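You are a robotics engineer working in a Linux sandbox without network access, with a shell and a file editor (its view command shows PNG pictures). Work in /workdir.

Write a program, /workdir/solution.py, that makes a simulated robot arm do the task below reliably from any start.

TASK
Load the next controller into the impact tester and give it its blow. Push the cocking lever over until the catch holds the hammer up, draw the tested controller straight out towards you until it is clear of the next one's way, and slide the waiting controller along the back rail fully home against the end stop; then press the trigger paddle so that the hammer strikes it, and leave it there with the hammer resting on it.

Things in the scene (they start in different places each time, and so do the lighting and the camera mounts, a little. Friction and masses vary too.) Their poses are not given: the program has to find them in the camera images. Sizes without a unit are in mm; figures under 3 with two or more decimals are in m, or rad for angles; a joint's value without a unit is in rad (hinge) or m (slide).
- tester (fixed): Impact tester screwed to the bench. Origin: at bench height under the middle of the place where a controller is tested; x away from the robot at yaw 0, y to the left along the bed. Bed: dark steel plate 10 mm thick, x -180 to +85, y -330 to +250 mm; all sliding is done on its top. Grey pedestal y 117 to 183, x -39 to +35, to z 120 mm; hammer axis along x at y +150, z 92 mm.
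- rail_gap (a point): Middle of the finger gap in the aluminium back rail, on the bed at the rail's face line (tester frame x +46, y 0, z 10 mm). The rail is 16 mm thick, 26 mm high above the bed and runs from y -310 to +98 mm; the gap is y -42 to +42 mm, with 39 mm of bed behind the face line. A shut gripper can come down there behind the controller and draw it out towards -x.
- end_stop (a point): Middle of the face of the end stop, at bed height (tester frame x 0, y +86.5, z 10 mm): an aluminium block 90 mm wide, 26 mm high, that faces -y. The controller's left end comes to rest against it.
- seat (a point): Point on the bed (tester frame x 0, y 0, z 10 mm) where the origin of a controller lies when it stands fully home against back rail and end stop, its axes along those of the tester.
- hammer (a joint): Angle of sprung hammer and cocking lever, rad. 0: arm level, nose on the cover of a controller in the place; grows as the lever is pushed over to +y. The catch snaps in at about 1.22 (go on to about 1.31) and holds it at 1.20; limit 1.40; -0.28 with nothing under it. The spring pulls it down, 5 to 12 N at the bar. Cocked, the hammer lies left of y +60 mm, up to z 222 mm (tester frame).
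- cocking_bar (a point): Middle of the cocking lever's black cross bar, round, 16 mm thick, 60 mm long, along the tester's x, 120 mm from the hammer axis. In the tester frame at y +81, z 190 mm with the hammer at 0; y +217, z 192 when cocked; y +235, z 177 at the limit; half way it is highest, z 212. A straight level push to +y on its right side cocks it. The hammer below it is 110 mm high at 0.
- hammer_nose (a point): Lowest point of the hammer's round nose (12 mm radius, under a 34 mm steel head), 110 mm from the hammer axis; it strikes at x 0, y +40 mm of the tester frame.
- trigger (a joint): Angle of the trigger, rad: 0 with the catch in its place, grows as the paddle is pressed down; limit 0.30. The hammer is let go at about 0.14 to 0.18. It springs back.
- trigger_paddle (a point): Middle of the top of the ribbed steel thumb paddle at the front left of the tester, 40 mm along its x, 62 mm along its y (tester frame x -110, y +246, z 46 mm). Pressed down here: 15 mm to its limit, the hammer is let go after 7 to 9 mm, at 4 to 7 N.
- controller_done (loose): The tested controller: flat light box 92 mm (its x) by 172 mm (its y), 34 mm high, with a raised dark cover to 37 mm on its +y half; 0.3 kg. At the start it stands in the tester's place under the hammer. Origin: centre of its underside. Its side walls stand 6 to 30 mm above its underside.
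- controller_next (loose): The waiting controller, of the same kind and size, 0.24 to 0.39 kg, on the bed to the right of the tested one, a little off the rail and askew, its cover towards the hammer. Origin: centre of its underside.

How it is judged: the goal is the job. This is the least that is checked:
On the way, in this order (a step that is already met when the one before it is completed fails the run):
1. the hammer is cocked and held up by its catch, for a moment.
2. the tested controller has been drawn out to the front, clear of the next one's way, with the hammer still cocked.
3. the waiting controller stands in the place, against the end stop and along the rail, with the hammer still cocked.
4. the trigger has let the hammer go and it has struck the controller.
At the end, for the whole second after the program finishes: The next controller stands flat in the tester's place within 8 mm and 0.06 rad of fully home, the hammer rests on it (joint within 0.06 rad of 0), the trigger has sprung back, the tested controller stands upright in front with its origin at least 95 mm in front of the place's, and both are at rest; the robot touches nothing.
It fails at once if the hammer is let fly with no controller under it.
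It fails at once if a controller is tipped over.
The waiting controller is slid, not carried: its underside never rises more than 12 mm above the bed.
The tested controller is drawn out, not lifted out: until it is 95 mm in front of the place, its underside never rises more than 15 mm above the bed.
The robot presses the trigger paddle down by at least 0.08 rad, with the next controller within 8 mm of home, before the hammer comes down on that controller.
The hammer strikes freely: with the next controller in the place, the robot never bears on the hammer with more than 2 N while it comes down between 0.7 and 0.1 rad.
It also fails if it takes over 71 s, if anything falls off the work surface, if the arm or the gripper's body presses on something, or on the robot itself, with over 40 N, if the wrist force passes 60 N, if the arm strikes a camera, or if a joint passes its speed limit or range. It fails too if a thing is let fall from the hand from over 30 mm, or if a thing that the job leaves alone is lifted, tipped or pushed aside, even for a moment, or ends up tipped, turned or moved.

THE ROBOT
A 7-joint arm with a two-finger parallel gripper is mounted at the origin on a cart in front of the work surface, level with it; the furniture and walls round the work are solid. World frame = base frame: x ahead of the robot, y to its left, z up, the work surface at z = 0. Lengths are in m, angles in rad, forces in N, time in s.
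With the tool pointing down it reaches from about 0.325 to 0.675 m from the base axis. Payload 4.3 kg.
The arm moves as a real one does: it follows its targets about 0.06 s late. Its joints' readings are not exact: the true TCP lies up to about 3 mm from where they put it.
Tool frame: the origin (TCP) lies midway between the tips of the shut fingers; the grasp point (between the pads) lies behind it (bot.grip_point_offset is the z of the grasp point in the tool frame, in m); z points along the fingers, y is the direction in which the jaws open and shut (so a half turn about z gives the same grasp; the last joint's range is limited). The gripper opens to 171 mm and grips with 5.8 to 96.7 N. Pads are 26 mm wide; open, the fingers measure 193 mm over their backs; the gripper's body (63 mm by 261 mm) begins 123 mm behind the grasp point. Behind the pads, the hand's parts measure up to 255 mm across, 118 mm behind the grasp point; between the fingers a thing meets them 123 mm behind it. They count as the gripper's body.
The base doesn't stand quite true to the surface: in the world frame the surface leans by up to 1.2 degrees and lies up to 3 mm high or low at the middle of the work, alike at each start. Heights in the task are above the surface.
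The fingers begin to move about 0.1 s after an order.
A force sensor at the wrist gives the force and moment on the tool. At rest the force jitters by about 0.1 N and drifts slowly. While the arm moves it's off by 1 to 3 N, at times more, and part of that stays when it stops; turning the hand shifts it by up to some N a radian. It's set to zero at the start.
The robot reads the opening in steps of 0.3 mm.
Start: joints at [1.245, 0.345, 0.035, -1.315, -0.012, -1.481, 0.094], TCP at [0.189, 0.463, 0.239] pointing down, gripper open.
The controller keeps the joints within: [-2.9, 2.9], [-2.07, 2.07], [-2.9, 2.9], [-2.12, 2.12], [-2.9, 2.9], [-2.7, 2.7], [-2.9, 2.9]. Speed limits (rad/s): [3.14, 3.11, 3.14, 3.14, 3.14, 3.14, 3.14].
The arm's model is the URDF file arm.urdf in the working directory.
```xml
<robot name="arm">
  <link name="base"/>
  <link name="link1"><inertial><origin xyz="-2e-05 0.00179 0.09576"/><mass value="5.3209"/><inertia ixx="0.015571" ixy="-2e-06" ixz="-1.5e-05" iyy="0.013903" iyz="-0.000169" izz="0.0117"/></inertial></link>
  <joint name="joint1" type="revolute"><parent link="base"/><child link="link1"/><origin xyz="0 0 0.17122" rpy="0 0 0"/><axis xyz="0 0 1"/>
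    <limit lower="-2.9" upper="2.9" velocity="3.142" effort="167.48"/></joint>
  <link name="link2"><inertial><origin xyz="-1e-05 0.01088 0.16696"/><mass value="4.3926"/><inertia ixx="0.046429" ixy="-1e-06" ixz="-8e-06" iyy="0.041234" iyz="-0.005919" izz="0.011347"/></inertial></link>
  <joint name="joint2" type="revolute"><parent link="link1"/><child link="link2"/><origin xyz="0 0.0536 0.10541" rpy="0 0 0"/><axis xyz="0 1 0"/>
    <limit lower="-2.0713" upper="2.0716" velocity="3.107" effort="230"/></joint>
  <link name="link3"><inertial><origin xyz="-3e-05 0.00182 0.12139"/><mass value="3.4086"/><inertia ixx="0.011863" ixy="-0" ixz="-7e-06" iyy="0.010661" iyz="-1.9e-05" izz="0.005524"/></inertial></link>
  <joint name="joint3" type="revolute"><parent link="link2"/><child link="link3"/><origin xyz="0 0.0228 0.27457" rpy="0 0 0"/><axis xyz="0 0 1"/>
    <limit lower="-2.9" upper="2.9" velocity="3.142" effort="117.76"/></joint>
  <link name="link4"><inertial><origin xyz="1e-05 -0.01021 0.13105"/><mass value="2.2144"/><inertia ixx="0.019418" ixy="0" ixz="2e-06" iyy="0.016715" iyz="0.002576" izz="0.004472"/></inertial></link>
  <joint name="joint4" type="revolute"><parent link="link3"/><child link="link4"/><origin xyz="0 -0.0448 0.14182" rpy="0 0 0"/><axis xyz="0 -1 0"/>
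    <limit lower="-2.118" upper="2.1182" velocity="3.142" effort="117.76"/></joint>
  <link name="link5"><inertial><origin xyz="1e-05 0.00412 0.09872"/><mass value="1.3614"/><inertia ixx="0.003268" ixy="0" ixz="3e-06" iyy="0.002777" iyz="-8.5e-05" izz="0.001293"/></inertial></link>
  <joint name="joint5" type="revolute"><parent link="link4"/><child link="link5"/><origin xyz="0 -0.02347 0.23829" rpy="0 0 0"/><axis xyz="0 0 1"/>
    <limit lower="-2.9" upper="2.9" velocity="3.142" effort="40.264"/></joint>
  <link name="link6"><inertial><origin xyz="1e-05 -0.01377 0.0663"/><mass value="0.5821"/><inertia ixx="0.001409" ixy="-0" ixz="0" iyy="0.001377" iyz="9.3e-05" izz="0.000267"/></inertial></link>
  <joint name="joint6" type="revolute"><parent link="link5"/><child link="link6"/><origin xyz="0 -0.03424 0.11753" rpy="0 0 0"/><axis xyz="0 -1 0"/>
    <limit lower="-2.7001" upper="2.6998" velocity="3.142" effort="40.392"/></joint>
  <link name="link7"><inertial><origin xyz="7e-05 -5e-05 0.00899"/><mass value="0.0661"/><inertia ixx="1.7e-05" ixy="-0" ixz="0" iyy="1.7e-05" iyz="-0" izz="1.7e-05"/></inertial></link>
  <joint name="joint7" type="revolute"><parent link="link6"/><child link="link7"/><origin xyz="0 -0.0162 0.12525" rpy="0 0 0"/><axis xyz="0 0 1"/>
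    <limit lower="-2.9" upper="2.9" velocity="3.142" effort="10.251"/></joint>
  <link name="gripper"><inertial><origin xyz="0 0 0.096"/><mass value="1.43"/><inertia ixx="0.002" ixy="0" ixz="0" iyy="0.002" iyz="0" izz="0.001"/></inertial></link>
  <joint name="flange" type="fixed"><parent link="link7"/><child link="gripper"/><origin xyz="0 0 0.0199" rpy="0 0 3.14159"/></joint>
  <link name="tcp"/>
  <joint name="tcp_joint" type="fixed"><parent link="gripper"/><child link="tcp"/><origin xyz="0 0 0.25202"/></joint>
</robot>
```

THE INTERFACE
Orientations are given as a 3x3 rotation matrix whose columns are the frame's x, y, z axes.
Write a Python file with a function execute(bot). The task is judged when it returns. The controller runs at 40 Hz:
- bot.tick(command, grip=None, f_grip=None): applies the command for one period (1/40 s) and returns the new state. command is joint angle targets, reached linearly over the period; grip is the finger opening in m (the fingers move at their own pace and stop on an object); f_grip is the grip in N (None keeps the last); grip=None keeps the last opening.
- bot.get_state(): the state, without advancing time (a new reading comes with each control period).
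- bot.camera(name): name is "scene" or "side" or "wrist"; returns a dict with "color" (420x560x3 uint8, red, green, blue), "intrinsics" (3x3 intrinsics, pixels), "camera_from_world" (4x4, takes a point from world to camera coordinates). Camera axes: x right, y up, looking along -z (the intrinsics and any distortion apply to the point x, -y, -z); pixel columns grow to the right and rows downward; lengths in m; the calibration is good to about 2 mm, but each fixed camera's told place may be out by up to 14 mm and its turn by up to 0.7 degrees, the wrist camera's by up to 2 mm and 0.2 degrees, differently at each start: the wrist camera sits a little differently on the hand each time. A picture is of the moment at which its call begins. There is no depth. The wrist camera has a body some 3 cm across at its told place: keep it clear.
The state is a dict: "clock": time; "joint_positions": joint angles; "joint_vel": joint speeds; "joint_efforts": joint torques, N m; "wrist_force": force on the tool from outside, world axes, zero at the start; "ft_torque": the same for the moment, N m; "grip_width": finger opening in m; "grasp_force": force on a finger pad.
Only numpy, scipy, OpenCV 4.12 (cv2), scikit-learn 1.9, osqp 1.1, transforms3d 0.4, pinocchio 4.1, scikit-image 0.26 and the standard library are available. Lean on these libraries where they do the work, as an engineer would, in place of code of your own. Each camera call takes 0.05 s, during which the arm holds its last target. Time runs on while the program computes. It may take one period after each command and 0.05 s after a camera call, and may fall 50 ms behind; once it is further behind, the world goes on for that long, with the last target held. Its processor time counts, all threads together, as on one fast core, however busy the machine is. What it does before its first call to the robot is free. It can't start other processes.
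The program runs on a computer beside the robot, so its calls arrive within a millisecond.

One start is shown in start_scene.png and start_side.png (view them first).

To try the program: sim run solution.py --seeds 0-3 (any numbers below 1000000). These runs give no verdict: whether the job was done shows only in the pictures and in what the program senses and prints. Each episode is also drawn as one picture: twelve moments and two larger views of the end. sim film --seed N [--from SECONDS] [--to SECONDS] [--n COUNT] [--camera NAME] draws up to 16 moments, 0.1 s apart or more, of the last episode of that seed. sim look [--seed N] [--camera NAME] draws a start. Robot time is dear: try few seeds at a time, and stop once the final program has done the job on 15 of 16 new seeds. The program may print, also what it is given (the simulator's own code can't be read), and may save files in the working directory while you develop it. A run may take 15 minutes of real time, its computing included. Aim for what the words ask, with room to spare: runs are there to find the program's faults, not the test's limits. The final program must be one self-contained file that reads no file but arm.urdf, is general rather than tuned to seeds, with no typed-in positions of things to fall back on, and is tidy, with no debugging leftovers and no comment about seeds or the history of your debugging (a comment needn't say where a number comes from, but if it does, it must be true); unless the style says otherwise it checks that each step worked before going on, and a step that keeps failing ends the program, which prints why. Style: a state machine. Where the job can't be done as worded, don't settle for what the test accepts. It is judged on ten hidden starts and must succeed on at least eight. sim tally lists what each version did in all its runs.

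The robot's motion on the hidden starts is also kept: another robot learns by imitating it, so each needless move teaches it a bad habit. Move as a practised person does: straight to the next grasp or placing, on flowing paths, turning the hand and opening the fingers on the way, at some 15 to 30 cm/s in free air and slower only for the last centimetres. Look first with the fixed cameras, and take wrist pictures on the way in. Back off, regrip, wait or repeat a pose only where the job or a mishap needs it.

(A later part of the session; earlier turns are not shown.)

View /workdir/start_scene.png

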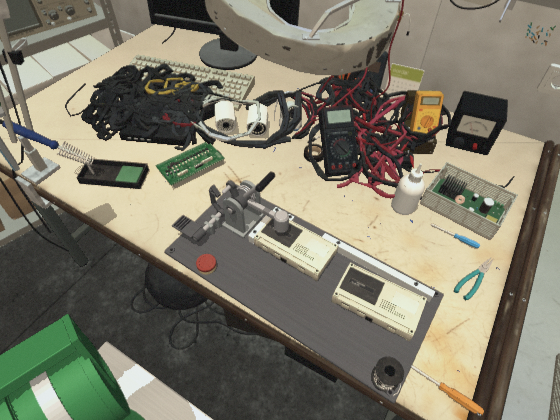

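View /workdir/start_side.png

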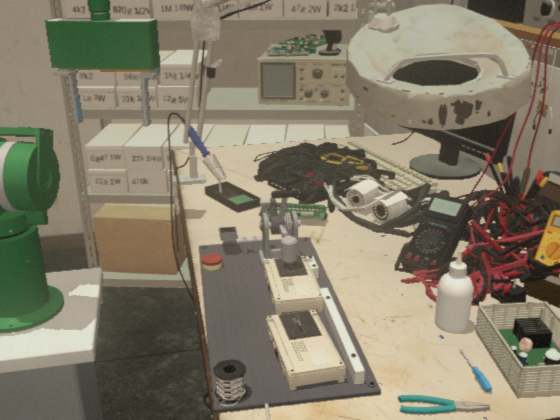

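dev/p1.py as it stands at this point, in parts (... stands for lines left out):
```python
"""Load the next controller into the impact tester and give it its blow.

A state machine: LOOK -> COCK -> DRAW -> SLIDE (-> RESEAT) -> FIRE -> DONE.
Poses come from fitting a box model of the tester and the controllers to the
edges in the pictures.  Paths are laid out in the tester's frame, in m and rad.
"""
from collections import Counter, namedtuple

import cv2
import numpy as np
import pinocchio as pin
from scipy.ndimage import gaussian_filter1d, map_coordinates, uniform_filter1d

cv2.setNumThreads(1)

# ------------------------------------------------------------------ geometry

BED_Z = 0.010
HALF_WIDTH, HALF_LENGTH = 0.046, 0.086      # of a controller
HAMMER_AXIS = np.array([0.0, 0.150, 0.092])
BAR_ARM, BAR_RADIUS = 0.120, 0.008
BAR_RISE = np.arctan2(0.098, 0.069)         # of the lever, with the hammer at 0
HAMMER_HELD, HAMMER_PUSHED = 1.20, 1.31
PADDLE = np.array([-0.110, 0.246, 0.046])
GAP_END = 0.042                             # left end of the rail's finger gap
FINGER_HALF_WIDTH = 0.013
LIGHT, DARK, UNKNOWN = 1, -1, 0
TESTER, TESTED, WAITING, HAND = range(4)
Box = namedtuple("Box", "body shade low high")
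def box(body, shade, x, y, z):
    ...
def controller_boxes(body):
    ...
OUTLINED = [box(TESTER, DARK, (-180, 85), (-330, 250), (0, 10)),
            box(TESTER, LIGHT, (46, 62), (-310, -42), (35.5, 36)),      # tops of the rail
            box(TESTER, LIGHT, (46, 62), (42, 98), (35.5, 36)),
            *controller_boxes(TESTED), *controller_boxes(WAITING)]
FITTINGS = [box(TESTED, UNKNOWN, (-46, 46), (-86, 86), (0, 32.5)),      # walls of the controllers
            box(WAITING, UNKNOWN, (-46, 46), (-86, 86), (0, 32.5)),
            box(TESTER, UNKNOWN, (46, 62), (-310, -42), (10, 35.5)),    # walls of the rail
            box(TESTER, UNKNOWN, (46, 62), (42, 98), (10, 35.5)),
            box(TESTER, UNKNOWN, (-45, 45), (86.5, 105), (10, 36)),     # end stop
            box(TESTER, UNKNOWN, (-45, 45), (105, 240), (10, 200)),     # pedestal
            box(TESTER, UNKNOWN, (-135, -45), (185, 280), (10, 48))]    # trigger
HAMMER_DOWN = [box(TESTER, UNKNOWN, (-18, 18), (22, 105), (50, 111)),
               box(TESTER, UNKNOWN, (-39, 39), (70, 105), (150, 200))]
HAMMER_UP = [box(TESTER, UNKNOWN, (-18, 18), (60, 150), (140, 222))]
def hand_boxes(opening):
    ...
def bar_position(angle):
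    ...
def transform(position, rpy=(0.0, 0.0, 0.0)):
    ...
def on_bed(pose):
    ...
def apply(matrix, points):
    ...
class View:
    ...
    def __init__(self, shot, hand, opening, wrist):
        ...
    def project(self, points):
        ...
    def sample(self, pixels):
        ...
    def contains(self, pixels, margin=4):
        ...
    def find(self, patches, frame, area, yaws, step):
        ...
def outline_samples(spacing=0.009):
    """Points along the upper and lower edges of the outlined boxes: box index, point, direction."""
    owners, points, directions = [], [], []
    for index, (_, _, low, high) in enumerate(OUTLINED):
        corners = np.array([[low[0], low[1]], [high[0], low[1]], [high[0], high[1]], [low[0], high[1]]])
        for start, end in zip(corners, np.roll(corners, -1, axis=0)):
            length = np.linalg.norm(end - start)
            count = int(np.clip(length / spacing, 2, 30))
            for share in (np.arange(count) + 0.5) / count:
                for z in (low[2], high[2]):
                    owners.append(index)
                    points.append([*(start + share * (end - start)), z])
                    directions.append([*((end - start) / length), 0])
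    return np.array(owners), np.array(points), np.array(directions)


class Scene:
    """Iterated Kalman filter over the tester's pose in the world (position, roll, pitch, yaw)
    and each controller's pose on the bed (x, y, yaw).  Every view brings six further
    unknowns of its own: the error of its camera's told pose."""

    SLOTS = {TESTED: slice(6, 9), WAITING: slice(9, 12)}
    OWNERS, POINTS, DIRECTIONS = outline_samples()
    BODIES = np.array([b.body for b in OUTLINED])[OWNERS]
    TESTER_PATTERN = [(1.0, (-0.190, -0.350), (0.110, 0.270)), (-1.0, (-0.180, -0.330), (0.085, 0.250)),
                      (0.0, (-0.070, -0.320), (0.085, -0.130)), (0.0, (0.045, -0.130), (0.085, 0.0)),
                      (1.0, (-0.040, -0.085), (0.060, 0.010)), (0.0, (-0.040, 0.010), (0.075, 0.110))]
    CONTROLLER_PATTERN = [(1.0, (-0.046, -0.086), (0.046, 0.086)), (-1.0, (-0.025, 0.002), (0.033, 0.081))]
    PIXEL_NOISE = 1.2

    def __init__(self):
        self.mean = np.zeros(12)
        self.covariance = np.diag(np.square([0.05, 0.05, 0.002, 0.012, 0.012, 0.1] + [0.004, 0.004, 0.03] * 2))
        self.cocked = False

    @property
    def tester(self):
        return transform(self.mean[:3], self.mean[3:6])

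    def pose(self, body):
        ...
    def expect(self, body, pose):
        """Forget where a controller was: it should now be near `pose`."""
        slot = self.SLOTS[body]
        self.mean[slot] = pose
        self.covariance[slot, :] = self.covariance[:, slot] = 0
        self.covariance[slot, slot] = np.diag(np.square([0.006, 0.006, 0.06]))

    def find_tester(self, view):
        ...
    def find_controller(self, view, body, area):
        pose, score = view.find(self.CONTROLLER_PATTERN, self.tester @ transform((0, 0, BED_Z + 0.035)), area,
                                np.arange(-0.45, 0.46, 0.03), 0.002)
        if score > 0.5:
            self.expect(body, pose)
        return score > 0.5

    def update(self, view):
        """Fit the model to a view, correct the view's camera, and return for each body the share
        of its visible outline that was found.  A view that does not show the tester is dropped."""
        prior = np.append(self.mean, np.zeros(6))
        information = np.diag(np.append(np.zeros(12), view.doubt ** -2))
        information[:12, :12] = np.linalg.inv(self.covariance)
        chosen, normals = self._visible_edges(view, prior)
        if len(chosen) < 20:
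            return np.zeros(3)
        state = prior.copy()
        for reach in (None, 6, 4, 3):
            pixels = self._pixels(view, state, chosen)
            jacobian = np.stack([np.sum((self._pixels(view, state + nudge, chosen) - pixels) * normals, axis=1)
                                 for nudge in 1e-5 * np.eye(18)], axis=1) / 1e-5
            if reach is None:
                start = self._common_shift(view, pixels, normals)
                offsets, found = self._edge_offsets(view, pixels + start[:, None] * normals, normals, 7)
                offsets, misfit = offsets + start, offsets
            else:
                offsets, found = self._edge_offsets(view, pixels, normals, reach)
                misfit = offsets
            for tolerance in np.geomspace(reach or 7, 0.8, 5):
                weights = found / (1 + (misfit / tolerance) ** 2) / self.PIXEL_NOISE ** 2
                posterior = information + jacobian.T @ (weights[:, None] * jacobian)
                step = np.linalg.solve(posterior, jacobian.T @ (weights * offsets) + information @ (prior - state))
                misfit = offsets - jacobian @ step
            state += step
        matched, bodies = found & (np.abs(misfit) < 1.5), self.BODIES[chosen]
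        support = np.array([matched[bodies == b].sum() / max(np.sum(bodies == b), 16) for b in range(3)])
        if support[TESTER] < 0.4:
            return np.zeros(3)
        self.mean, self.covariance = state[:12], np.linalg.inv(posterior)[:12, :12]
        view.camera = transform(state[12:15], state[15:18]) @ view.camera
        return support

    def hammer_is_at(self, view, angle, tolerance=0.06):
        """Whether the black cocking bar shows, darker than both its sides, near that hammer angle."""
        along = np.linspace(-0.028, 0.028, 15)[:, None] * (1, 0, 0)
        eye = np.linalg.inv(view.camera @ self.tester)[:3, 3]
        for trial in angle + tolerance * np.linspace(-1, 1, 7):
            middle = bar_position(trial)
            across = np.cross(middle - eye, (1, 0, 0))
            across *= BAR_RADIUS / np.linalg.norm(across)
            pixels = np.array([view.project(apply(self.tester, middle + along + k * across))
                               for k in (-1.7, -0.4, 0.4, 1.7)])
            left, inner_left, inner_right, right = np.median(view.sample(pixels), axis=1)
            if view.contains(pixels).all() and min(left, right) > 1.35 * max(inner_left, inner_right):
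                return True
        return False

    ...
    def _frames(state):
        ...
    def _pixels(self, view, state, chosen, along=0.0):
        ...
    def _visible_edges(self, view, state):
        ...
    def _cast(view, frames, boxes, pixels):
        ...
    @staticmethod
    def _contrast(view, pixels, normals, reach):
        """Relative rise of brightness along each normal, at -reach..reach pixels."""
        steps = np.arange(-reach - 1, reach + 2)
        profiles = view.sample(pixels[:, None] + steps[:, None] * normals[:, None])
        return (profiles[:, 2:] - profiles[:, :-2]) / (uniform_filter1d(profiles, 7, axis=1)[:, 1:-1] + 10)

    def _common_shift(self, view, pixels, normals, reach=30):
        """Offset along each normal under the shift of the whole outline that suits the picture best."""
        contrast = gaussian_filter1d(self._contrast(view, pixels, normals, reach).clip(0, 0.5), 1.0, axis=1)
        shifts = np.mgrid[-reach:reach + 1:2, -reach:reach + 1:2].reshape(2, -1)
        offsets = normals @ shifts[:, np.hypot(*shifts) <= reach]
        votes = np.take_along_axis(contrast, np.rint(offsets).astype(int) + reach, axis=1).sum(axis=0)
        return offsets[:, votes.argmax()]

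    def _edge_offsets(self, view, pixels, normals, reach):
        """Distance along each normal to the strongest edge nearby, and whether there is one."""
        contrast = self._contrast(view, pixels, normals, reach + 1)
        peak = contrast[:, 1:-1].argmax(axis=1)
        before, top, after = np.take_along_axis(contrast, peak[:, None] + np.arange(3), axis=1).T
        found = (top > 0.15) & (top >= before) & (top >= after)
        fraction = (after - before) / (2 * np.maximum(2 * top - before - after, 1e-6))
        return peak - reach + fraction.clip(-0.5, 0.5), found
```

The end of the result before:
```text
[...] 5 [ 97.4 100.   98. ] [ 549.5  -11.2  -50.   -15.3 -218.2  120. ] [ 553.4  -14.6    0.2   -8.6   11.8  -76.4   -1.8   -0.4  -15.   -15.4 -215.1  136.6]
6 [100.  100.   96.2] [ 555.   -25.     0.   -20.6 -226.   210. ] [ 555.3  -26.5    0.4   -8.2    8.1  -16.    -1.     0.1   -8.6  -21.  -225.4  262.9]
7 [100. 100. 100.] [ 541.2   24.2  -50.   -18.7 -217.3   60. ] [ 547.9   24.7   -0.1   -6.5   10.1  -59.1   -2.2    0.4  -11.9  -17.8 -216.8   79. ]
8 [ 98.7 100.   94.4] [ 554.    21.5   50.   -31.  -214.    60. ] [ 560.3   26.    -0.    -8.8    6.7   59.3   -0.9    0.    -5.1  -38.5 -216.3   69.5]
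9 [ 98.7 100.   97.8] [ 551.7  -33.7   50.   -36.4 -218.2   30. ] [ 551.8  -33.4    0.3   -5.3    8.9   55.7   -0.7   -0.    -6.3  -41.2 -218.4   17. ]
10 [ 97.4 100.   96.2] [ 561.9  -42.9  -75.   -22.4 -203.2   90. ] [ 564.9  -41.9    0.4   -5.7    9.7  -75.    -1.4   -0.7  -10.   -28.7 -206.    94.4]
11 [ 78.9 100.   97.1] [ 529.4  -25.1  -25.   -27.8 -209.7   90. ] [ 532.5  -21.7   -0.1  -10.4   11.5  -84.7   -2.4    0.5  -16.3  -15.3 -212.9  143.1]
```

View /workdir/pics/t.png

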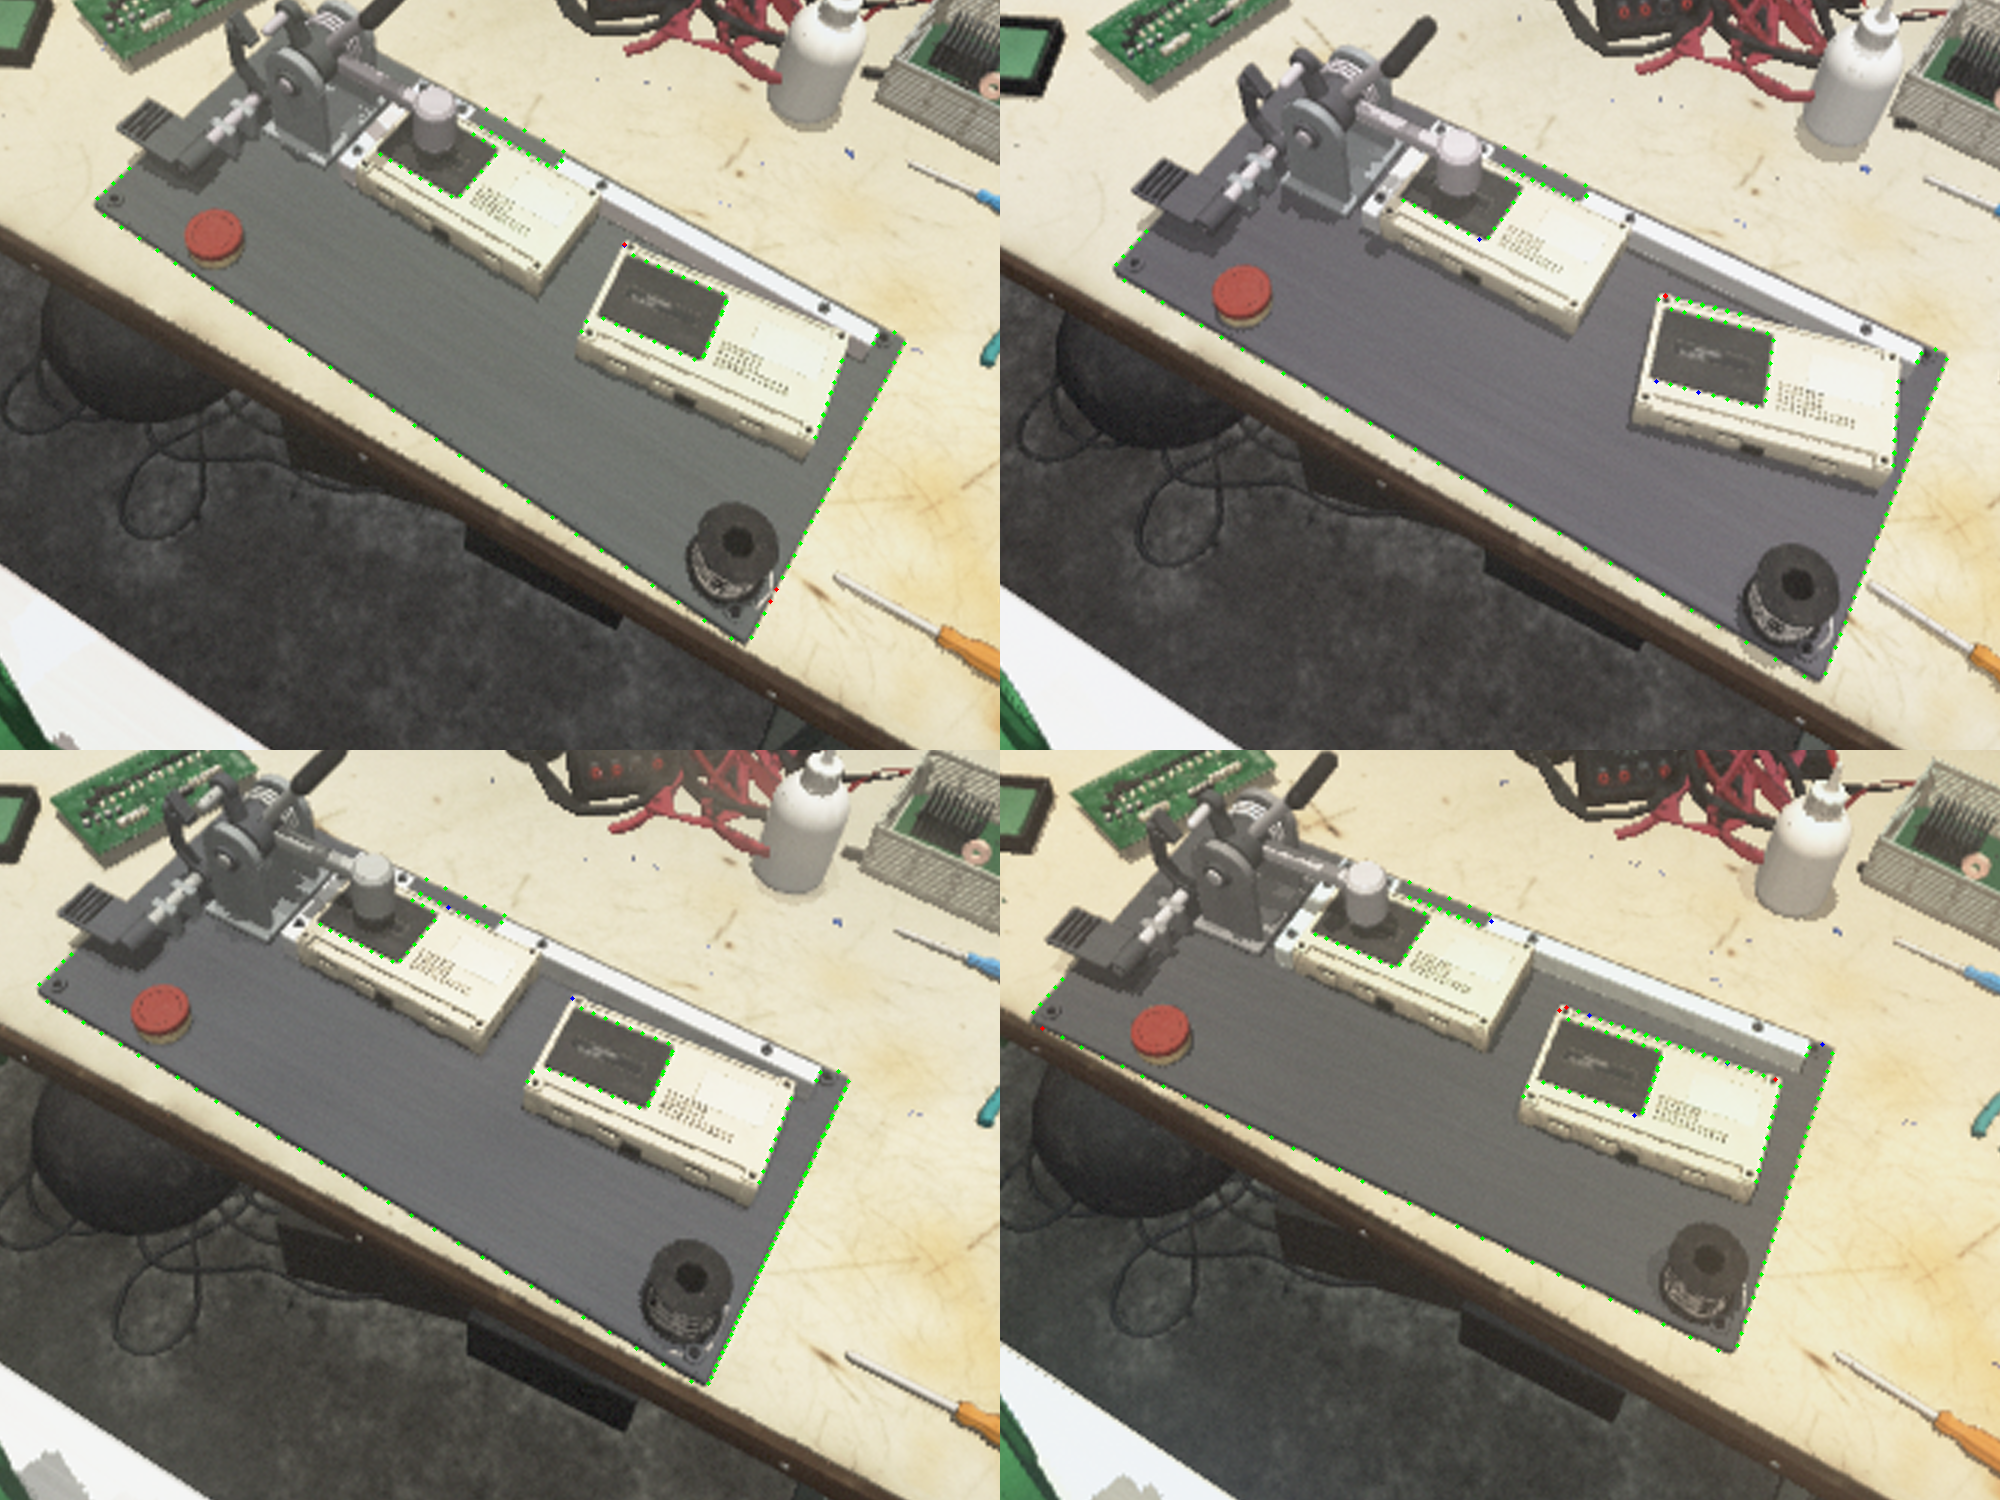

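```bash
cd /workdir; python - <<'E'
s=open('dev/p1.py').read()
a=s.index("    def update(self, view):");b=s.index("    def hammer_is_at")
s=s[:a]+'''    def update(self, view):
        """Fit the model to a view, correct the view's camera, and return for each body the share
        of its visible outline that was found.  A view that does not show the tester is dropped."""
        prior = np.append(self.mean, np.zeros(6))
        covariance = block_diag(self.covariance + self.DRIFT, np.diag(view.doubt ** 2))
        information = np.linalg.inv(covariance)
        chosen, normals = self._visible_edges(view, prior)
        bodies = self.BODIES[chosen]
        if np.sum(bodies == TESTER) < 10:
            return np.zeros(3)
        state = prior.copy()
        for turn, reach in enumerate((7, 6, 4, 3)):
            pixels = self._pixels(view, state, chosen)
            jacobian = np.stack([np.sum((self._pixels(view, state + nudge, chosen) - pixels) * normals, axis=1)
                                 for nudge in 1e-5 * np.eye(18)], axis=1) / 1e-5
            start = (self._coarse_offsets(view, pixels, normals, bodies, jacobian, covariance) if turn == 0
                     else np.zeros(len(chosen)))
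            misfit, found = self._edge_offsets(view, pixels + start[:, None] * normals, normals, reach)
            offsets = start + misfit
            for tolerance in np.geomspace(reach, 0.8, 5):
                weights = found / (1 + (misfit / tolerance) ** 2) / self.PIXEL_NOISE ** 2
                posterior = information + jacobian.T @ (weights[:, None] * jacobian)
                step = np.linalg.solve(posterior, jacobian.T @ (weights * offsets) + information @ (prior - state))
                misfit = offsets - jacobian @ step
            state += step
        matched = found & (np.abs(misfit) < 2.0)
        support = np.array([matched[bodies == b].sum() / max(np.sum(bodies == b), 16) for b in range(3)])
        if support[TESTER] < 0.4:
            return np.zeros(3)
        self.mean, self.covariance = state[:12], np.linalg.inv(posterior)[:12, :12]
        view.camera = transform(state[12:15], state[15:18]) @ view.camera
        return support

'''+s[b:]
a=s.index("    def _common_shift");b=s.index("    def _edge_offsets")
s=s[:a]+'''    def _coarse_offsets(self, view, pixels, normals, bodies, jacobian, covariance, reach=45):
        """Offsets along the normals from grid searches over three standard deviations: first a
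        shift of the whole picture, then the pose of each controller whose place is in doubt."""
        contrast = gaussian_filter1d(self._contrast(view, pixels, normals, reach).clip(0, 0.5), 1.5, axis=1)

        def best(rows, base, spread, count):
            grid = np.array(list(product(np.linspace(-3, 3, count), repeat=spread.shape[1]))).T
            cells = np.rint(base[rows, None] + spread[rows] @ grid).astype(int).clip(-reach, reach) + reach
            votes = np.take_along_axis(contrast[rows], cells, axis=1).mean(axis=0)
            return spread @ grid[:, np.argmax(votes - 0.002 * np.sum(grid ** 2, axis=0))]

        deviation = np.sqrt(np.diag(covariance))
        doubtful = [body for body, slot in self.SLOTS.items() if deviation[slot].max() > 0.025]
        pixel_deviation = np.sqrt(np.sum(jacobian @ covariance * jacobian, axis=1))
        shift = min(np.median(pixel_deviation[bodies == TESTER]), 10)
        offsets = best(~np.isin(bodies, doubtful), np.zeros(len(pixels)), shift * normals, 25)
        for body in doubtful:
            if np.any(bodies == body):
                slot = self.SLOTS[body]
                offsets += best(bodies == body, offsets, jacobian[:, slot] * deviation[slot], 13)
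        return offsets

'''+s[b:]
s=s.replace("    PIXEL_NOISE = 1.2\n","    PIXEL_NOISE = 1.2\n    DRIFT = np.diag([0.0012 ** 2] * 2 + [0.0] * 10)     # the arm's reading error changes as it moves\n")
s=s.replace("[0.004, 0.004, 0.03] * 2","[0.003, 0.003, 0.02] * 2").replace("[0.006, 0.006, 0.06]","[0.005, 0.005, 0.05]")
s=s.replace("from collections import Counter, namedtuple\n","from collections import Counter, namedtuple\nfrom itertools import product\n").replace("from scipy.ndimage","from scipy.linalg import block_diag\nfrom scipy.ndimage")
open('dev/p1.py','w').write(s)
E
python dev/t1.py
cat > dev/p2.py <<'E'


# -------------------------------------------------------------------- motion

PERIOD = 1 / 40
FAST, BRISK, GENTLE, CREEP = 0.28, 0.14, 0.07, 0.025    # m/s
ACCELERATION = 0.8
TURN_RADIUS = 0.2       # a turn of the hand by 1 rad counts as this much path
BUMP_FORCE = 28.0
# Tool pointing down, jaws along the tester's x, wrist camera on its +y side.
UPRIGHT = np.array([[0.0, 1.0, 0.0], [1.0, 0.0, 0.0], [0.0, 0.0, -1.0]])

Waypoint = namedtuple("Waypoint", "pose speed blend then")


def to(position, speed=FAST, blend=0.0, yaw=0.0, lean=0.0, then=None):
    """A waypoint: reached at up to `speed`, its corner rounded over `blend`, with `then` called in
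    passing.  `lean` tips the hand's body towards the robot."""
    return Waypoint(np.array([*position, 0.0, -lean, yaw]), speed, blend, then)


def plan(start, waypoints):
    """One pose per period along the rounded polyline, and the period in which each waypoint is passed."""
    scale = np.array([1, 1, 1, TURN_RADIUS, TURN_RADIUS, TURN_RADIUS])
    corners = np.array([start] + [w.pose for w in waypoints]) * scale
    legs = np.diff(corners, axis=0)
    lengths = np.linalg.norm(legs, axis=1) + 1e-9
    points, limits, marks = [corners[0]], [waypoints[0].speed], []
    for i, waypoint in enumerate(waypoints):
        corner, following = corners[i + 1], min(i + 1, len(waypoints) - 1)
        entry = corner - legs[i] * min(waypoint.blend / lengths[i], 0.5)
        leave = corner + legs[following] * min(waypoint.blend / lengths[following], 0.5)
        straight = np.linspace(points[-1], entry, int(np.linalg.norm(entry - points[-1]) / 0.001) + 3)[1:]
        share = np.linspace(0, 1, 41)[1:, None] if waypoint.blend else np.empty((0, 1))
        curve = (1 - share) ** 2 * entry + 2 * share * (1 - share) * corner + share ** 2 * leave
        points += [*straight, *curve]
        limits += [waypoint.speed] * len(straight) + list(np.linspace(waypoint.speed, waypoints[following].speed,
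                                                                      len(curve)))
        marks.append(len(points) - 1 - len(curve) // 2)
    points, speeds = np.array(points), np.array(limits)

    steps = np.linalg.norm(np.diff(points, axis=0), axis=1) + 1e-9
    headings = np.diff(points, axis=0) / steps[:, None]
    curvature = np.linalg.norm(np.diff(headings, axis=0), axis=1) / np.maximum(steps[1:], steps[:-1])
    curvature[np.minimum(steps[1:], steps[:-1]) < 1e-6] = 0
    speeds[1:-1] = np.minimum(speeds[1:-1], np.sqrt(ACCELERATION / (curvature + 1e-9)))
    speeds[[0, -1]] = 0
    distance = np.append(0, np.cumsum(steps))
    ramp = 2 * ACCELERATION * distance
    squares = np.minimum.accumulate(speeds ** 2 - ramp) + ramp
    squares = np.minimum.accumulate((squares + ramp)[::-1])[::-1] - ramp
    speeds = np.sqrt(squares.clip(0))
    times = np.append(0, np.cumsum(2 * steps / (speeds[1:] + speeds[:-1] + 1e-6)))
    ticks = np.arange(PERIOD, times[-1] + 2 * PERIOD, PERIOD)
    poses = np.column_stack([np.interp(ticks, times, column) for column in points.T]) / scale
    return uniform_filter1d(poses, 3, axis=0, mode="nearest"), np.searchsorted(ticks, times[marks])


class StepFailed(Exception):
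    """A step did not work.  `resume` names the state to go on with (None: give up)."""

    def __init__(self, reason, resume):
        super().__init__(reason)
        self.resume = resume


class Arm:
    """Follows paths given in the tester's frame, easing over to each new estimate of that frame."""

    FREE_JOINTS = [0, 1, 3, 4, 5, 6]        # the upper arm's roll stays as it is

    def __init__(self, bot, scene):
        self.bot, self.scene = bot, scene
        self.model = pin.buildModelFromUrdf("arm.urdf")
        self.data = self.model.createData()
        self.tcp = self.model.getFrameId("tcp")
        self.state = bot.get_state()
        self.joints = np.array(self.state["joint_positions"])
        self.opening = self.grip_force = self.frame = self.pose = None
        self.force_zero = np.zeros(3)

    def hand(self, joints):
        pin.framesForwardKinematics(self.model, self.data, joints)
        return self.data.oMf[self.tcp].homogeneous.copy()

    def adopt_frame(self):
        self.frame = self.scene.mean[:6].copy()
        hand = np.linalg.inv(self.scene.tester) @ self.hand(self.joints)
        self.pose = np.append(hand[:3, 3], pin.rpy.matrixToRpy(hand[:3, :3] @ UPRIGHT.T))

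    @property
    def position(self):
        """Where the TCP is now, in the tester's frame."""
        hand = self.hand(self.state["joint_positions"])
        return apply(np.linalg.inv(transform(self.frame[:3], self.frame[3:])), hand[:3, 3])

    @property
    def force(self):
        """Force on the hand since the last tare, in the tester's axes."""
        return self.scene.tester[:3, :3].T @ (self.state["wrist_force"] - self.force_zero)

    def tare(self):
        self.force_zero = np.array(self.state["wrist_force"])

    def set_grip(self, opening, force=None):
        self.opening, self.grip_force = opening, force

    def picture(self, camera):
        state = self.bot.get_state()
        return View(self.bot.camera(camera), self.hand(state["joint_positions"]), state["grip_width"],
                    wrist=camera == "wrist")

    def move(self, waypoints, until=None):
        """Follow the waypoints; returns whether `until` cut the path short."""
        poses, marks = plan(self.pose, waypoints)
        for tick, pose in enumerate(poses):
            self._command(pose)
            if np.linalg.norm(self.state["wrist_force"]) > BUMP_FORCE:
                self._command(np.append(self.position, pose[3:]))
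                raise StepFailed("the hand ran into something", None)
            if until and until():
                return True
            for waypoint, mark in zip(waypoints, marks):
                if mark == tick and waypoint.then:
                    waypoint.then()
        return False

    def hold(self, seconds, until=None):
        for _ in range(round(seconds / PERIOD)):
            self._command(self.pose)
            if until and until():
                return True
        return False

    def _command(self, pose):
        self.pose = pose
        self.frame += 0.15 * (self.scene.mean[:6] - self.frame)
        goal = transform(self.frame[:3], self.frame[3:]) @ transform(pose[:3], pose[3:])
        joints = self.joints.copy()
        for _ in range(3):
            hand = self.hand(joints)
            error = np.append(goal[:3, 3] - hand[:3, 3], pin.log3(goal[:3, :3] @ UPRIGHT @ hand[:3, :3].T))
            jacobian = pin.computeFrameJacobian(self.model, self.data, joints, self.tcp, pin.LOCAL_WORLD_ALIGNED)
            joints[self.FREE_JOINTS] += np.linalg.solve(jacobian[:, self.FREE_JOINTS], error)
        if (np.any(np.abs(joints) > self.model.upperPositionLimit - 0.02)
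                or np.any(np.abs(joints - self.joints) > 0.85 * PERIOD * self.model.velocityLimit)):
            raise StepFailed("the path is beyond the arm's reach", None)
        self.joints = joints
        self.state = self.bot.tick(joints, self.opening, self.grip_force)


# ----------------------------------------------------------------------- job

WORK_Z = BED_Z + 0.010          # fingertips beside a controller
CLEAR_Z = BED_Z + 0.060         # fingertips above the controllers
LEAN = 0.22                     # keeps the raised hand away from the lamp behind the tester
STRADDLE = 0.028                # opening that pushes the bar on both sides of the lever's rod
DRAWN_X = -0.130                # the tested controller's feet are still on the bed here
PUSH_OPENING, PUSH_OFFSET = 0.056, -0.006       # the front finger pushes at the controller's corner
TURN_RATE = 2.0                 # rad per m pushed that a controller follows
SWING_SLOPE = 0.42              # sideways travel of its leading end per m pushed, while it turns
DRIFT_SLOPE = 0.33              # sideways travel per m pushed, once it is straight
GAP_YAW = 0.015                 # keeps its leading corner out of the rail's gap
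RAIL_PRESS = 0.004              # the fingers slip this far towards the rail to keep it there
HOME_TOLERANCE = np.array([0.004, 0.004, 0.03])
TRIES = 3


class Job:
    """Each state does one step, checks it, and returns the name of the next."""

    def __init__(self, bot):
        self.scene = Scene()
        self.arm = Arm(bot, self.scene)
        self.states = {"LOOK": self.look, "APPROACH": self.approach, "COCK": self.cock, "DRAW": self.draw,
                       "NUDGE": self.nudge, "SLIDE": self.slide, "FIRE": self.fire}

    def run(self):
        state, failures = "LOOK", Counter()
        while state != "DONE":
            try:
                state = self.states[state]()
            except StepFailed as failure:
                failures[state] += 1
                print(f"{state} failed: {failure}")
                if failure.resume is None or failures[state] >= TRIES:
                    print(f"Giving up in {state}.")
                    return
                state = failure.resume
        print("Done: the next controller is home and has had its blow.")

    def glance(self):
        return self.scene.update(self.arm.picture("wrist"))

    def look(self):
        """Find the tester and both controllers with the fixed cameras."""
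        self.scene.reset()
        above, side = self.arm.picture("scene"), self.arm.picture("side")
        if not self.scene.find_tester(above):
            raise StepFailed("the tester is not in sight", "LOOK")
        if not self.scene.find_controller(above, WAITING, ((-0.10, 0.02), (-0.29, -0.16))):
            raise StepFailed("the waiting controller is not in sight", "LOOK")
        if np.maximum(self.scene.update(above), self.scene.update(side)).min() < 0.6:
            raise StepFailed("the pictures do not match the tester and its controllers", "LOOK")
        self.arm.adopt_frame()
        return "APPROACH"

    @staticmethod
    def at_bar(angle, gap=0.0, rise=0.0):
        """TCP position with the fingers `gap` short of the bar, their tips reaching below it."""
        reach = 0.018 * np.array([np.sin(LEAN), 0, -np.cos(LEAN)])
        return bar_position(angle) + reach + (0, -BAR_RADIUS - FINGER_HALF_WIDTH - gap, rise)

    def approach(self):
        """Swing round the front of the lever to its right side, sighting the tester on the way."""
        sightings = []

        def sight():
            sightings.append(self.glance()[TESTER])

        self.arm.set_grip(STRADDLE)
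        self.arm.move([to((-0.105, 0.090, 0.225), blend=0.08, lean=LEAN, then=sight),
                       to(self.at_bar(0, 0.045, 0.015), blend=0.04, lean=LEAN, then=sight),
                       to(self.at_bar(0, 0.012), BRISK, lean=LEAN)])
        if not any(sightings) and not self.glance()[TESTER]:
            raise StepFailed("the wrist camera does not find the tester", None)
        return "COCK"

    def cock(self):
        """Push the lever over past the catch, then ease off and see that the catch holds it."""
        arm = self.arm
        arm.tare()
        arc = [a for a in np.linspace(0, HAMMER_PUSHED, 12)[:-1] if self.at_bar(a)[1] > arm.pose[1]]
        arm.move([to(self.at_bar(a), BRISK if a > 0 else GENTLE, 0.01, lean=LEAN) for a in arc]
                 + [to(self.at_bar(HAMMER_PUSHED), GENTLE, lean=LEAN)], until=lambda: arm.force[1] < -20)
        arm.hold(0.075)
        arm.move([to(self.at_bar(HAMMER_HELD, 0.014, 0.008), GENTLE, lean=LEAN)])
        if not self.scene.hammer_is_at(arm.picture("wrist"), HAMMER_HELD):
            raise StepFailed("the catch does not hold the hammer", "COCK")
        self.scene.cocked = True
        return "DRAW"

    def draw(self):
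        """Take the tested controller across its width, one finger in the rail's gap, and slide it out."""
        arm = self.arm
        x, y, yaw = self.scene.pose(TESTED)
        grasp = np.array([x - 0.001, y - 0.010])
        arm.set_grip(0.120)
        over_hammer = [to((0, 0.175, 0.250), blend=0.03, lean=LEAN), to((0, 0.050, 0.245), blend=0.07, lean=LEAN)]
        arm.move((over_hammer if arm.pose[1] > 0.1 else [])
                 + [to((*grasp, 0.100), blend=0.05, yaw=yaw, then=self.glance),
                    to((*grasp, WORK_Z + 0.025), yaw=yaw),
                    to((*grasp, WORK_Z), BRISK, yaw=yaw)])

        def holding():
            return abs(arm.state["grip_width"] - 2 * HALF_WIDTH) < 0.005 and arm.state["grasp_force"] > 3

        arm.set_grip(0.070, 12)
        if not arm.hold(1.0, until=holding):
            raise StepFailed("the tested controller is not between the fingers", "DRAW")
        arm.move([to((DRAWN_X, grasp[1], WORK_Z), BRISK)])
        held = holding()
        arm.set_grip(0.112)
        arm.hold(0.5, until=lambda: arm.state["grip_width"] > 2 * HALF_WIDTH + 0.004)
        self.scene.expect(TESTED, (DRAWN_X, y, 0))
        if not held:
            raise StepFailed("the tested controller slipped from the fingers", "DRAW")
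        return "SLIDE"

    def nudge(self):
        return "SLIDE"

    @staticmethod
    def at_end(x, y, yaw, gap=0.0, z=WORK_Z):
        """TCP position with the fingers `gap` behind a controller's end whose middle is at (x, y)."""
        return apply(transform((x, y, z), (0, 0, yaw)), np.array([PUSH_OFFSET, -FINGER_HALF_WIDTH - gap, 0]))

    def waiting_end(self):
        pose = self.scene.pose(WAITING)
        return (*apply(on_bed(pose), np.array([0, -HALF_LENGTH, 0]))[:2], pose[2])

    def slide_path(self):
        """Turn the waiting controller straight, steer it onto the rail, and run it along to the stop."""
        x, y, yaw = self.waiting_end()
        path = [to(self.at_end(x, y, yaw), GENTLE, 0.005, yaw)]
        turn = max(yaw - GAP_YAW, 0) / TURN_RATE
        x += turn * (SWING_SLOPE - 2 * HALF_LENGTH * TURN_RATE - (yaw + GAP_YAW) / 2)
        stations = [(x, y + turn, GAP_YAW),
                    (RAIL_PRESS, y + turn + (RAIL_PRESS - x) / DRIFT_SLOPE, GAP_YAW),
                    (RAIL_PRESS, GAP_END - 2 * HALF_LENGTH, GAP_YAW)]
        last = -HALF_LENGTH - 0.006
        for station in stations:
            if y + 0.005 < station[1] < last - 0.01:
                path.append(to(self.at_end(*station), BRISK, 0.01, station[2]))
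                y = station[1]
        if y < last:
            path.append(to(self.at_end(RAIL_PRESS, last, 0), BRISK))
        return path + [to(self.at_end(RAIL_PRESS, -HALF_LENGTH + 0.006, 0), CREEP)]

    def slide(self):
        """Push the waiting controller home by its right end, with both fingers so that it steers."""
        arm = self.arm
        end = self.waiting_end()

        def risen():
            arm.set_grip(PUSH_OPENING)
            self.glance()

        arm.move([to((*arm.pose[:2], CLEAR_Z + 0.015), blend=0.025, then=risen),
                  to(self.at_end(*end, 0.016, CLEAR_Z + 0.010), blend=0.025, yaw=end[2], then=self.glance),
                  to(self.at_end(*end, 0.010), BRISK, yaw=end[2])])
        arm.tare()
        arm.move(self.slide_path(), until=lambda: arm.force[1] < -8)
        reached = arm.position
        self.scene.expect(WAITING, (0, reached[1] + FINGER_HALF_WIDTH + HALF_LENGTH, 0))
        arm.move([to(reached - (0, 0.004, 0), GENTLE)])
        if self.glance()[WAITING] < 0.5 or np.any(np.abs(self.scene.pose(WAITING)) > HOME_TOLERANCE):
            raise StepFailed("the waiting controller is not home", None)
        return "FIRE"

    def fire(self):
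        """Press the paddle, with the hand turned clear of the lever, and see that the hammer fell."""
        arm, yaw = self.arm, 1.25
        spot = PADDLE + (0, 0.008, 0)
        route = [to((arm.pose[0], arm.pose[1] - 0.004, 0.095), blend=0.04, then=lambda: arm.set_grip(0.0)),
                 to((-0.110, 0.080, 0.125), blend=0.08, yaw=0.8 * yaw),
                 to(spot + (0, 0, 0.060), blend=0.04, yaw=yaw)]
        arm.move((route if arm.pose[1] < 0 else []) + [to(spot + (0, 0, 0.006), yaw=yaw, then=arm.tare),
                                                       to(spot - (0, 0, 0.012), 0.04, yaw=yaw)],
                 until=lambda: arm.pose[2] < spot[2] and arm.force[2] > 14)
        arm.hold(0.15)
        arm.move([to(spot + (0, 0, 0.050), yaw=yaw)])
        self.scene.cocked = False
        view = arm.picture("scene")
        self.scene.update(view)
        if not self.scene.hammer_is_at(view, 0.0):
            raise StepFailed("the hammer did not come down", "FIRE")
        return "DONE"


def execute(bot):
    Job(bot).run()
E
python - <<'E'
s=open('/workdir/dev/p1.py').read()
s=s.replace('''    def __init__(self):
        self.mean = np.zeros(12)''','''    def __init__(self):
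        self.reset()

    def reset(self):
        self.mean = np.zeros(12)''')
open('/workdir/solution.py','w').write(s+open('/workdir/dev/p2.py').read())
E
cat > dev/wrap.py <<'E'

# ---- dev logging
import pickle,time
np.set_printoptions(precision=1,suppress=True,linewidth=200)
def execute(bot):
    L={'t':[],'v':[]};job=Job(bot);cur=['']
    for k,f in list(job.states.items()):
        def g(k=k,f=f):
            cur[0]=k;print('>',k,'%.2f'%bot.get_state()['clock']);return f()
        job.states[k]=g
    c0=job.arm._command
    def c(p):
        c0(p);a=job.arm;L['t'].append((cur[0],a.state['clock'],p.copy(),a.position,a.force,a.state['grip_width'],a.state['grasp_force'],a.joints.copy()))
    job.arm._command=c
    p0=job.arm.picture
    class B:
        def __getattr__(s,n): return getattr(bot,n)
        def camera(s,n):
            s.last=bot.camera(n);return s.last
    job.arm.bot=B()
    def pic(n):
        v=p0(n);v.shot=job.arm.bot.last;v.name=n;L['v'].append(dict(shot=v.shot,name=n,hand=v.hand,opening=v.opening,mean=job.scene.mean.copy(),cov=job.scene.covariance.copy(),cocked=job.scene.cocked,state=cur[0]));return v
    job.arm.picture=pic
    u0=job.scene.update
    def u(v):
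        r=u0(v);print('   ',v.name,r*100,job.scene.mean*1e3);return r
    job.scene.update=u
    if 'inject' in globals(): inject(job)
    try: job.run()
    finally:
        L['end']={n:bot.camera(n) for n in('scene','side')};L['mean']=job.scene.mean
        pickle.dump(L,open('/workdir/data/run_%d.pkl'%time.time_ns(),'wb'))
E
cat solution.py dev/wrap.py > dev/run.py; sim run dev/run.py --seeds 0
```

```text
True True 0.061 0.012 [ 93.4 100.   96.9] [ 94.4 100.  100. ] True False [ 556.6   28.7   -0.4  -12.9   14.6   87.2   -1.    -0.4  -10.5  -25.5 -227.8  162.5]
True True 0.058 0.015 [ 89.5 100.   97.7] [ 95.3 100.  100. ] True False [ 549.4  -40.     0.4   -9.1   19.5  -97.2   -0.9    1.    -5.   -26.  -205.9   -2.3]
True True 0.113 0.024 [ 85.5 100.   96.7] [ 93.6  96.8 100. ] True False [ 544.8  -27.7    0.2   -9.    13.3  -77.6   -1.4    1.2   -2.7  -34.3 -211.6   41.6]
True True 0.112 0.023 [100.  100.   96.1] [ 98.8 100.  100. ] True False [ 543.5  -37.7   -0.3  -21.6   11.1   15.8   -1.9   -0.6  -10.6  -20.1 -225.7  155.8]
True True 0.061 0.018 [ 98.7 100.   96.7] [100. 100. 100.] True False [ 553.1  -24.4    0.4  -16.8   12.7  -49.5   -1.5    0.4   -8.6  -35.2 -227.6   23. ]
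True True 0.118 0.018 [ 97.4 100.   96. ] [100. 100. 100.] True False [ 553.   -17.8    0.3  -13.8   16.6  -79.1   -1.4   -0.3   -6.6  -16.3 -215.5  134.3]
True True 0.061 0.010 [100.  100.   96.2] [100. 100. 100.] True False [ 554.8  -25.5    0.7  -19.7    9.4  -25.2   -0.8   -0.3   -6.6  -22.4 -225.8  253.8]
True True 0.057 0.011 [100. 100. 100.] [ 98.5 100.  100. ] True False [ 547.    28.     0.1  -16.2   13.4  -54.3   -1.6    0.4   -7.   -18.3 -217.1   79.1]
True True 0.058 0.011 [ 98.7 100.   94.4] [ 98.8 100.  100. ] True False [ 554.4   22.9   -0.1  -18.4   12.5   53.8   -0.9   -0.2   -8.3  -39.3 -216.7   71.4]
True True 0.058 0.018 [ 98.7 100.   97.8] [ 99.4 100.  100. ] True False [ 550.3  -30.8    0.3   -8.3   13.3   59.8   -0.6    0.2   -8.2  -41.3 -218.4   16.5]
True True 0.112 0.018 [ 97.4 100.   96.2] [100. 100. 100.] True False [ 562.   -36.4    0.8  -14.1   14.4  -72.    -1.2   -0.9   -7.3  -29.5 -206.4   96.8]
True True 0.062 0.011 [ 82.9 100.  100. ] [ 89.   96.7 100. ] True False [ 535.2  -21.     0.4  -18.5   15.1  -83.7   -1.7    0.5   -7.9  -14.8 -213.1  146. ]
True True 0.057 0.016 [ 89.5 100.   97.7] [ 95.3 100.  100. ] True False [ 549.4  -40.     0.4   -9.1   19.5  -97.2   -0.9    1.    -5.   -26.  -205.9   -2.3]
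0 0.001 [0. 0. 0.] [ 549.4  -40.     0.4   -9.1   19.5  -97.2   -0.9    1.    -5.   -26.  -205.9   -2.3] False [0. 0. 0.]
1 0.009 [68.8  0.   0. ] [ 547.6  -44.6    0.4  -10.4   19.4  -99.2   -0.9    1.    -5.1  -26.  -205.9   -2.2] False [ 0.2  0.2 -0.1]
2 0.009 [100.   0.   0.] [ 546.9  -45.3   -0.1  -11.8   19.7 -103.8   -0.9    0.9   -4.9  -25.9 -206.    -1.8] False [-0.1 -0.1  0.3]
3 0.014 [100.   0.   0.] [ 547.1  -44.5   -0.4  -12.5   21.1 -106.8   -0.9    0.9   -4.8  -25.9 -206.1   -1.5] False [-0.5 -0.6  0.3]
4 0.013 [100.   0.   0.] [ 547.9  -43.9   -0.3  -12.9   21.4 -107.4   -0.9    0.9   -4.7  -25.9 -206.1   -1.5] True [-0.6 -0.5  0.1]
5 0.011 [100. 100.   0.] [ 548.7  -43.8   -0.4  -13.1   19.2 -107.6   -1.4   -0.1   -0.6  -25.9 -206.2   -1.2] True [-0.7 -0.1  0.3]
6 0.015 [100. 100.   0.] [ 549.6  -44.2   -0.3  -13.8   18.6 -108.1   -1.5   -0.2   -2.7  -25.9 -206.2   -1.2] False [-0.7  0.3 -0.1]
7 0.015 [100.  100.   81.2] [ 550.7  -44.5   -0.1  -13.8   17.8 -108.5   -1.5   -0.    -3.   -26.1 -206.4    1.3] False [-0.9  0.2 -0.2]
8 0.015 [ 93.9 100.  100. ] [ 551.8  -43.7   -0.1  -13.7   17.2 -108.6   -1.4   -0.4   -2.8  -26.3 -206.8    0.1] False [-0.8 -0.4 -0.2]
9 0.008 [ 87.8   0.  100. ] [ 553.   -42.9    0.   -13.5   17.5 -109.    -1.4   -0.4   -2.5  -26.2 -206.8   -0.3] False [-1.1 -0.6 -0.3]
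10 0.007 [ 97.1 100.  100. ] [ 552.8  -43.3   -0.   -13.6   17.4 -109.2   -1.4   -0.9   -2.5  -26.3 -207.1   -0.3] False [ 0.3  0.5 -0. ]
11 0.006 [100. 100.   0.] [ 551.6  -43.7   -0.1  -13.8   17.7 -109.5   -1.5   -1.    -2.5  -26.3 -207.1   -0.1] False [1.  0.4 0.4]
seed 0: ran (20.3 s)
  peaks (forces smoothed over 0.04 s; joint_speed as a share of its limit): {'wrist_N': 27.53, 'joint_speed': 0.27}
  printed:
    > LOOK 0.00
        scene [ 89.5 100.   97.7] [ 548.8  -47.6    0.4   -2.6   15.  -100.4   -1.5    0.7   -8.5  -26.3 -205.8   -4.7]
        side [ 95.3 100.  100. ] [ 549.4  -40.     0.4   -9.1   19.5  -97.2   -0.9    1.    -5.   -26.  -206.    -2.3]
    > APPROACH 0.10
        wrist [100.   12.5   0. ] [ 548.5  -43.2    0.3  -10.5   20.4 -102.5   -1.     0.7   -2.3  -26.  -206.    -1.8]
        wrist [100. 100.   0.] [ 548.7  -43.8   -0.6  -11.9   20.5 -104.9   -1.2   -0.1   -5.4  -26.  -206.2   -1.6]
    > COCK 3.05
    > DRAW 5.22
        wrist [100. 100.   0.] [ 549.4  -43.7   -0.2  -11.7   18.7 -106.4   -1.6   -0.7   -5.8  -26.  -206.3   -1.3]
    > SLIDE 8.97
        wrist [0. 0. 0.] [ 549.4  -43.7   -0.2  -11.7   18.7 -106.4 -130.    -0.1    0.   -26.  -206.3   -1.3]
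        wrist [ 77.8   0.  100. ] [ 551.8  -43.6    0.1  -11.6   19.  -107.6 -130.    -0.1    0.   -26.  -207.    -2. ]
        wrist [ 87.5  68.8 100. ] [ 551.4  -43.9    0.2  -12.1   20.2 -108.  -129.4   -3.4    4.3   -0.6    0.8    2.6]
    > FIRE 13.70
        scene [88.2 97.  97.1] [ 551.3  -44.5    0.2  -11.7   20.9 -107.8 -129.3   -2.7    7.    -0.6    1.6    2.3]
    FIRE failed: the hammer did not come down
    > FIRE 17.35
        scene [88.2 97.  94.1] [ 551.1  -44.9    0.3  -11.3   21.4 -107.6 -129.3   -2.6    7.5   -0.6    1.7    1.8]
    Done: the next controller is home and has had its blow.
seed 0 drawn, picture: /workdir/pics/film_14_0.png
1 run
```

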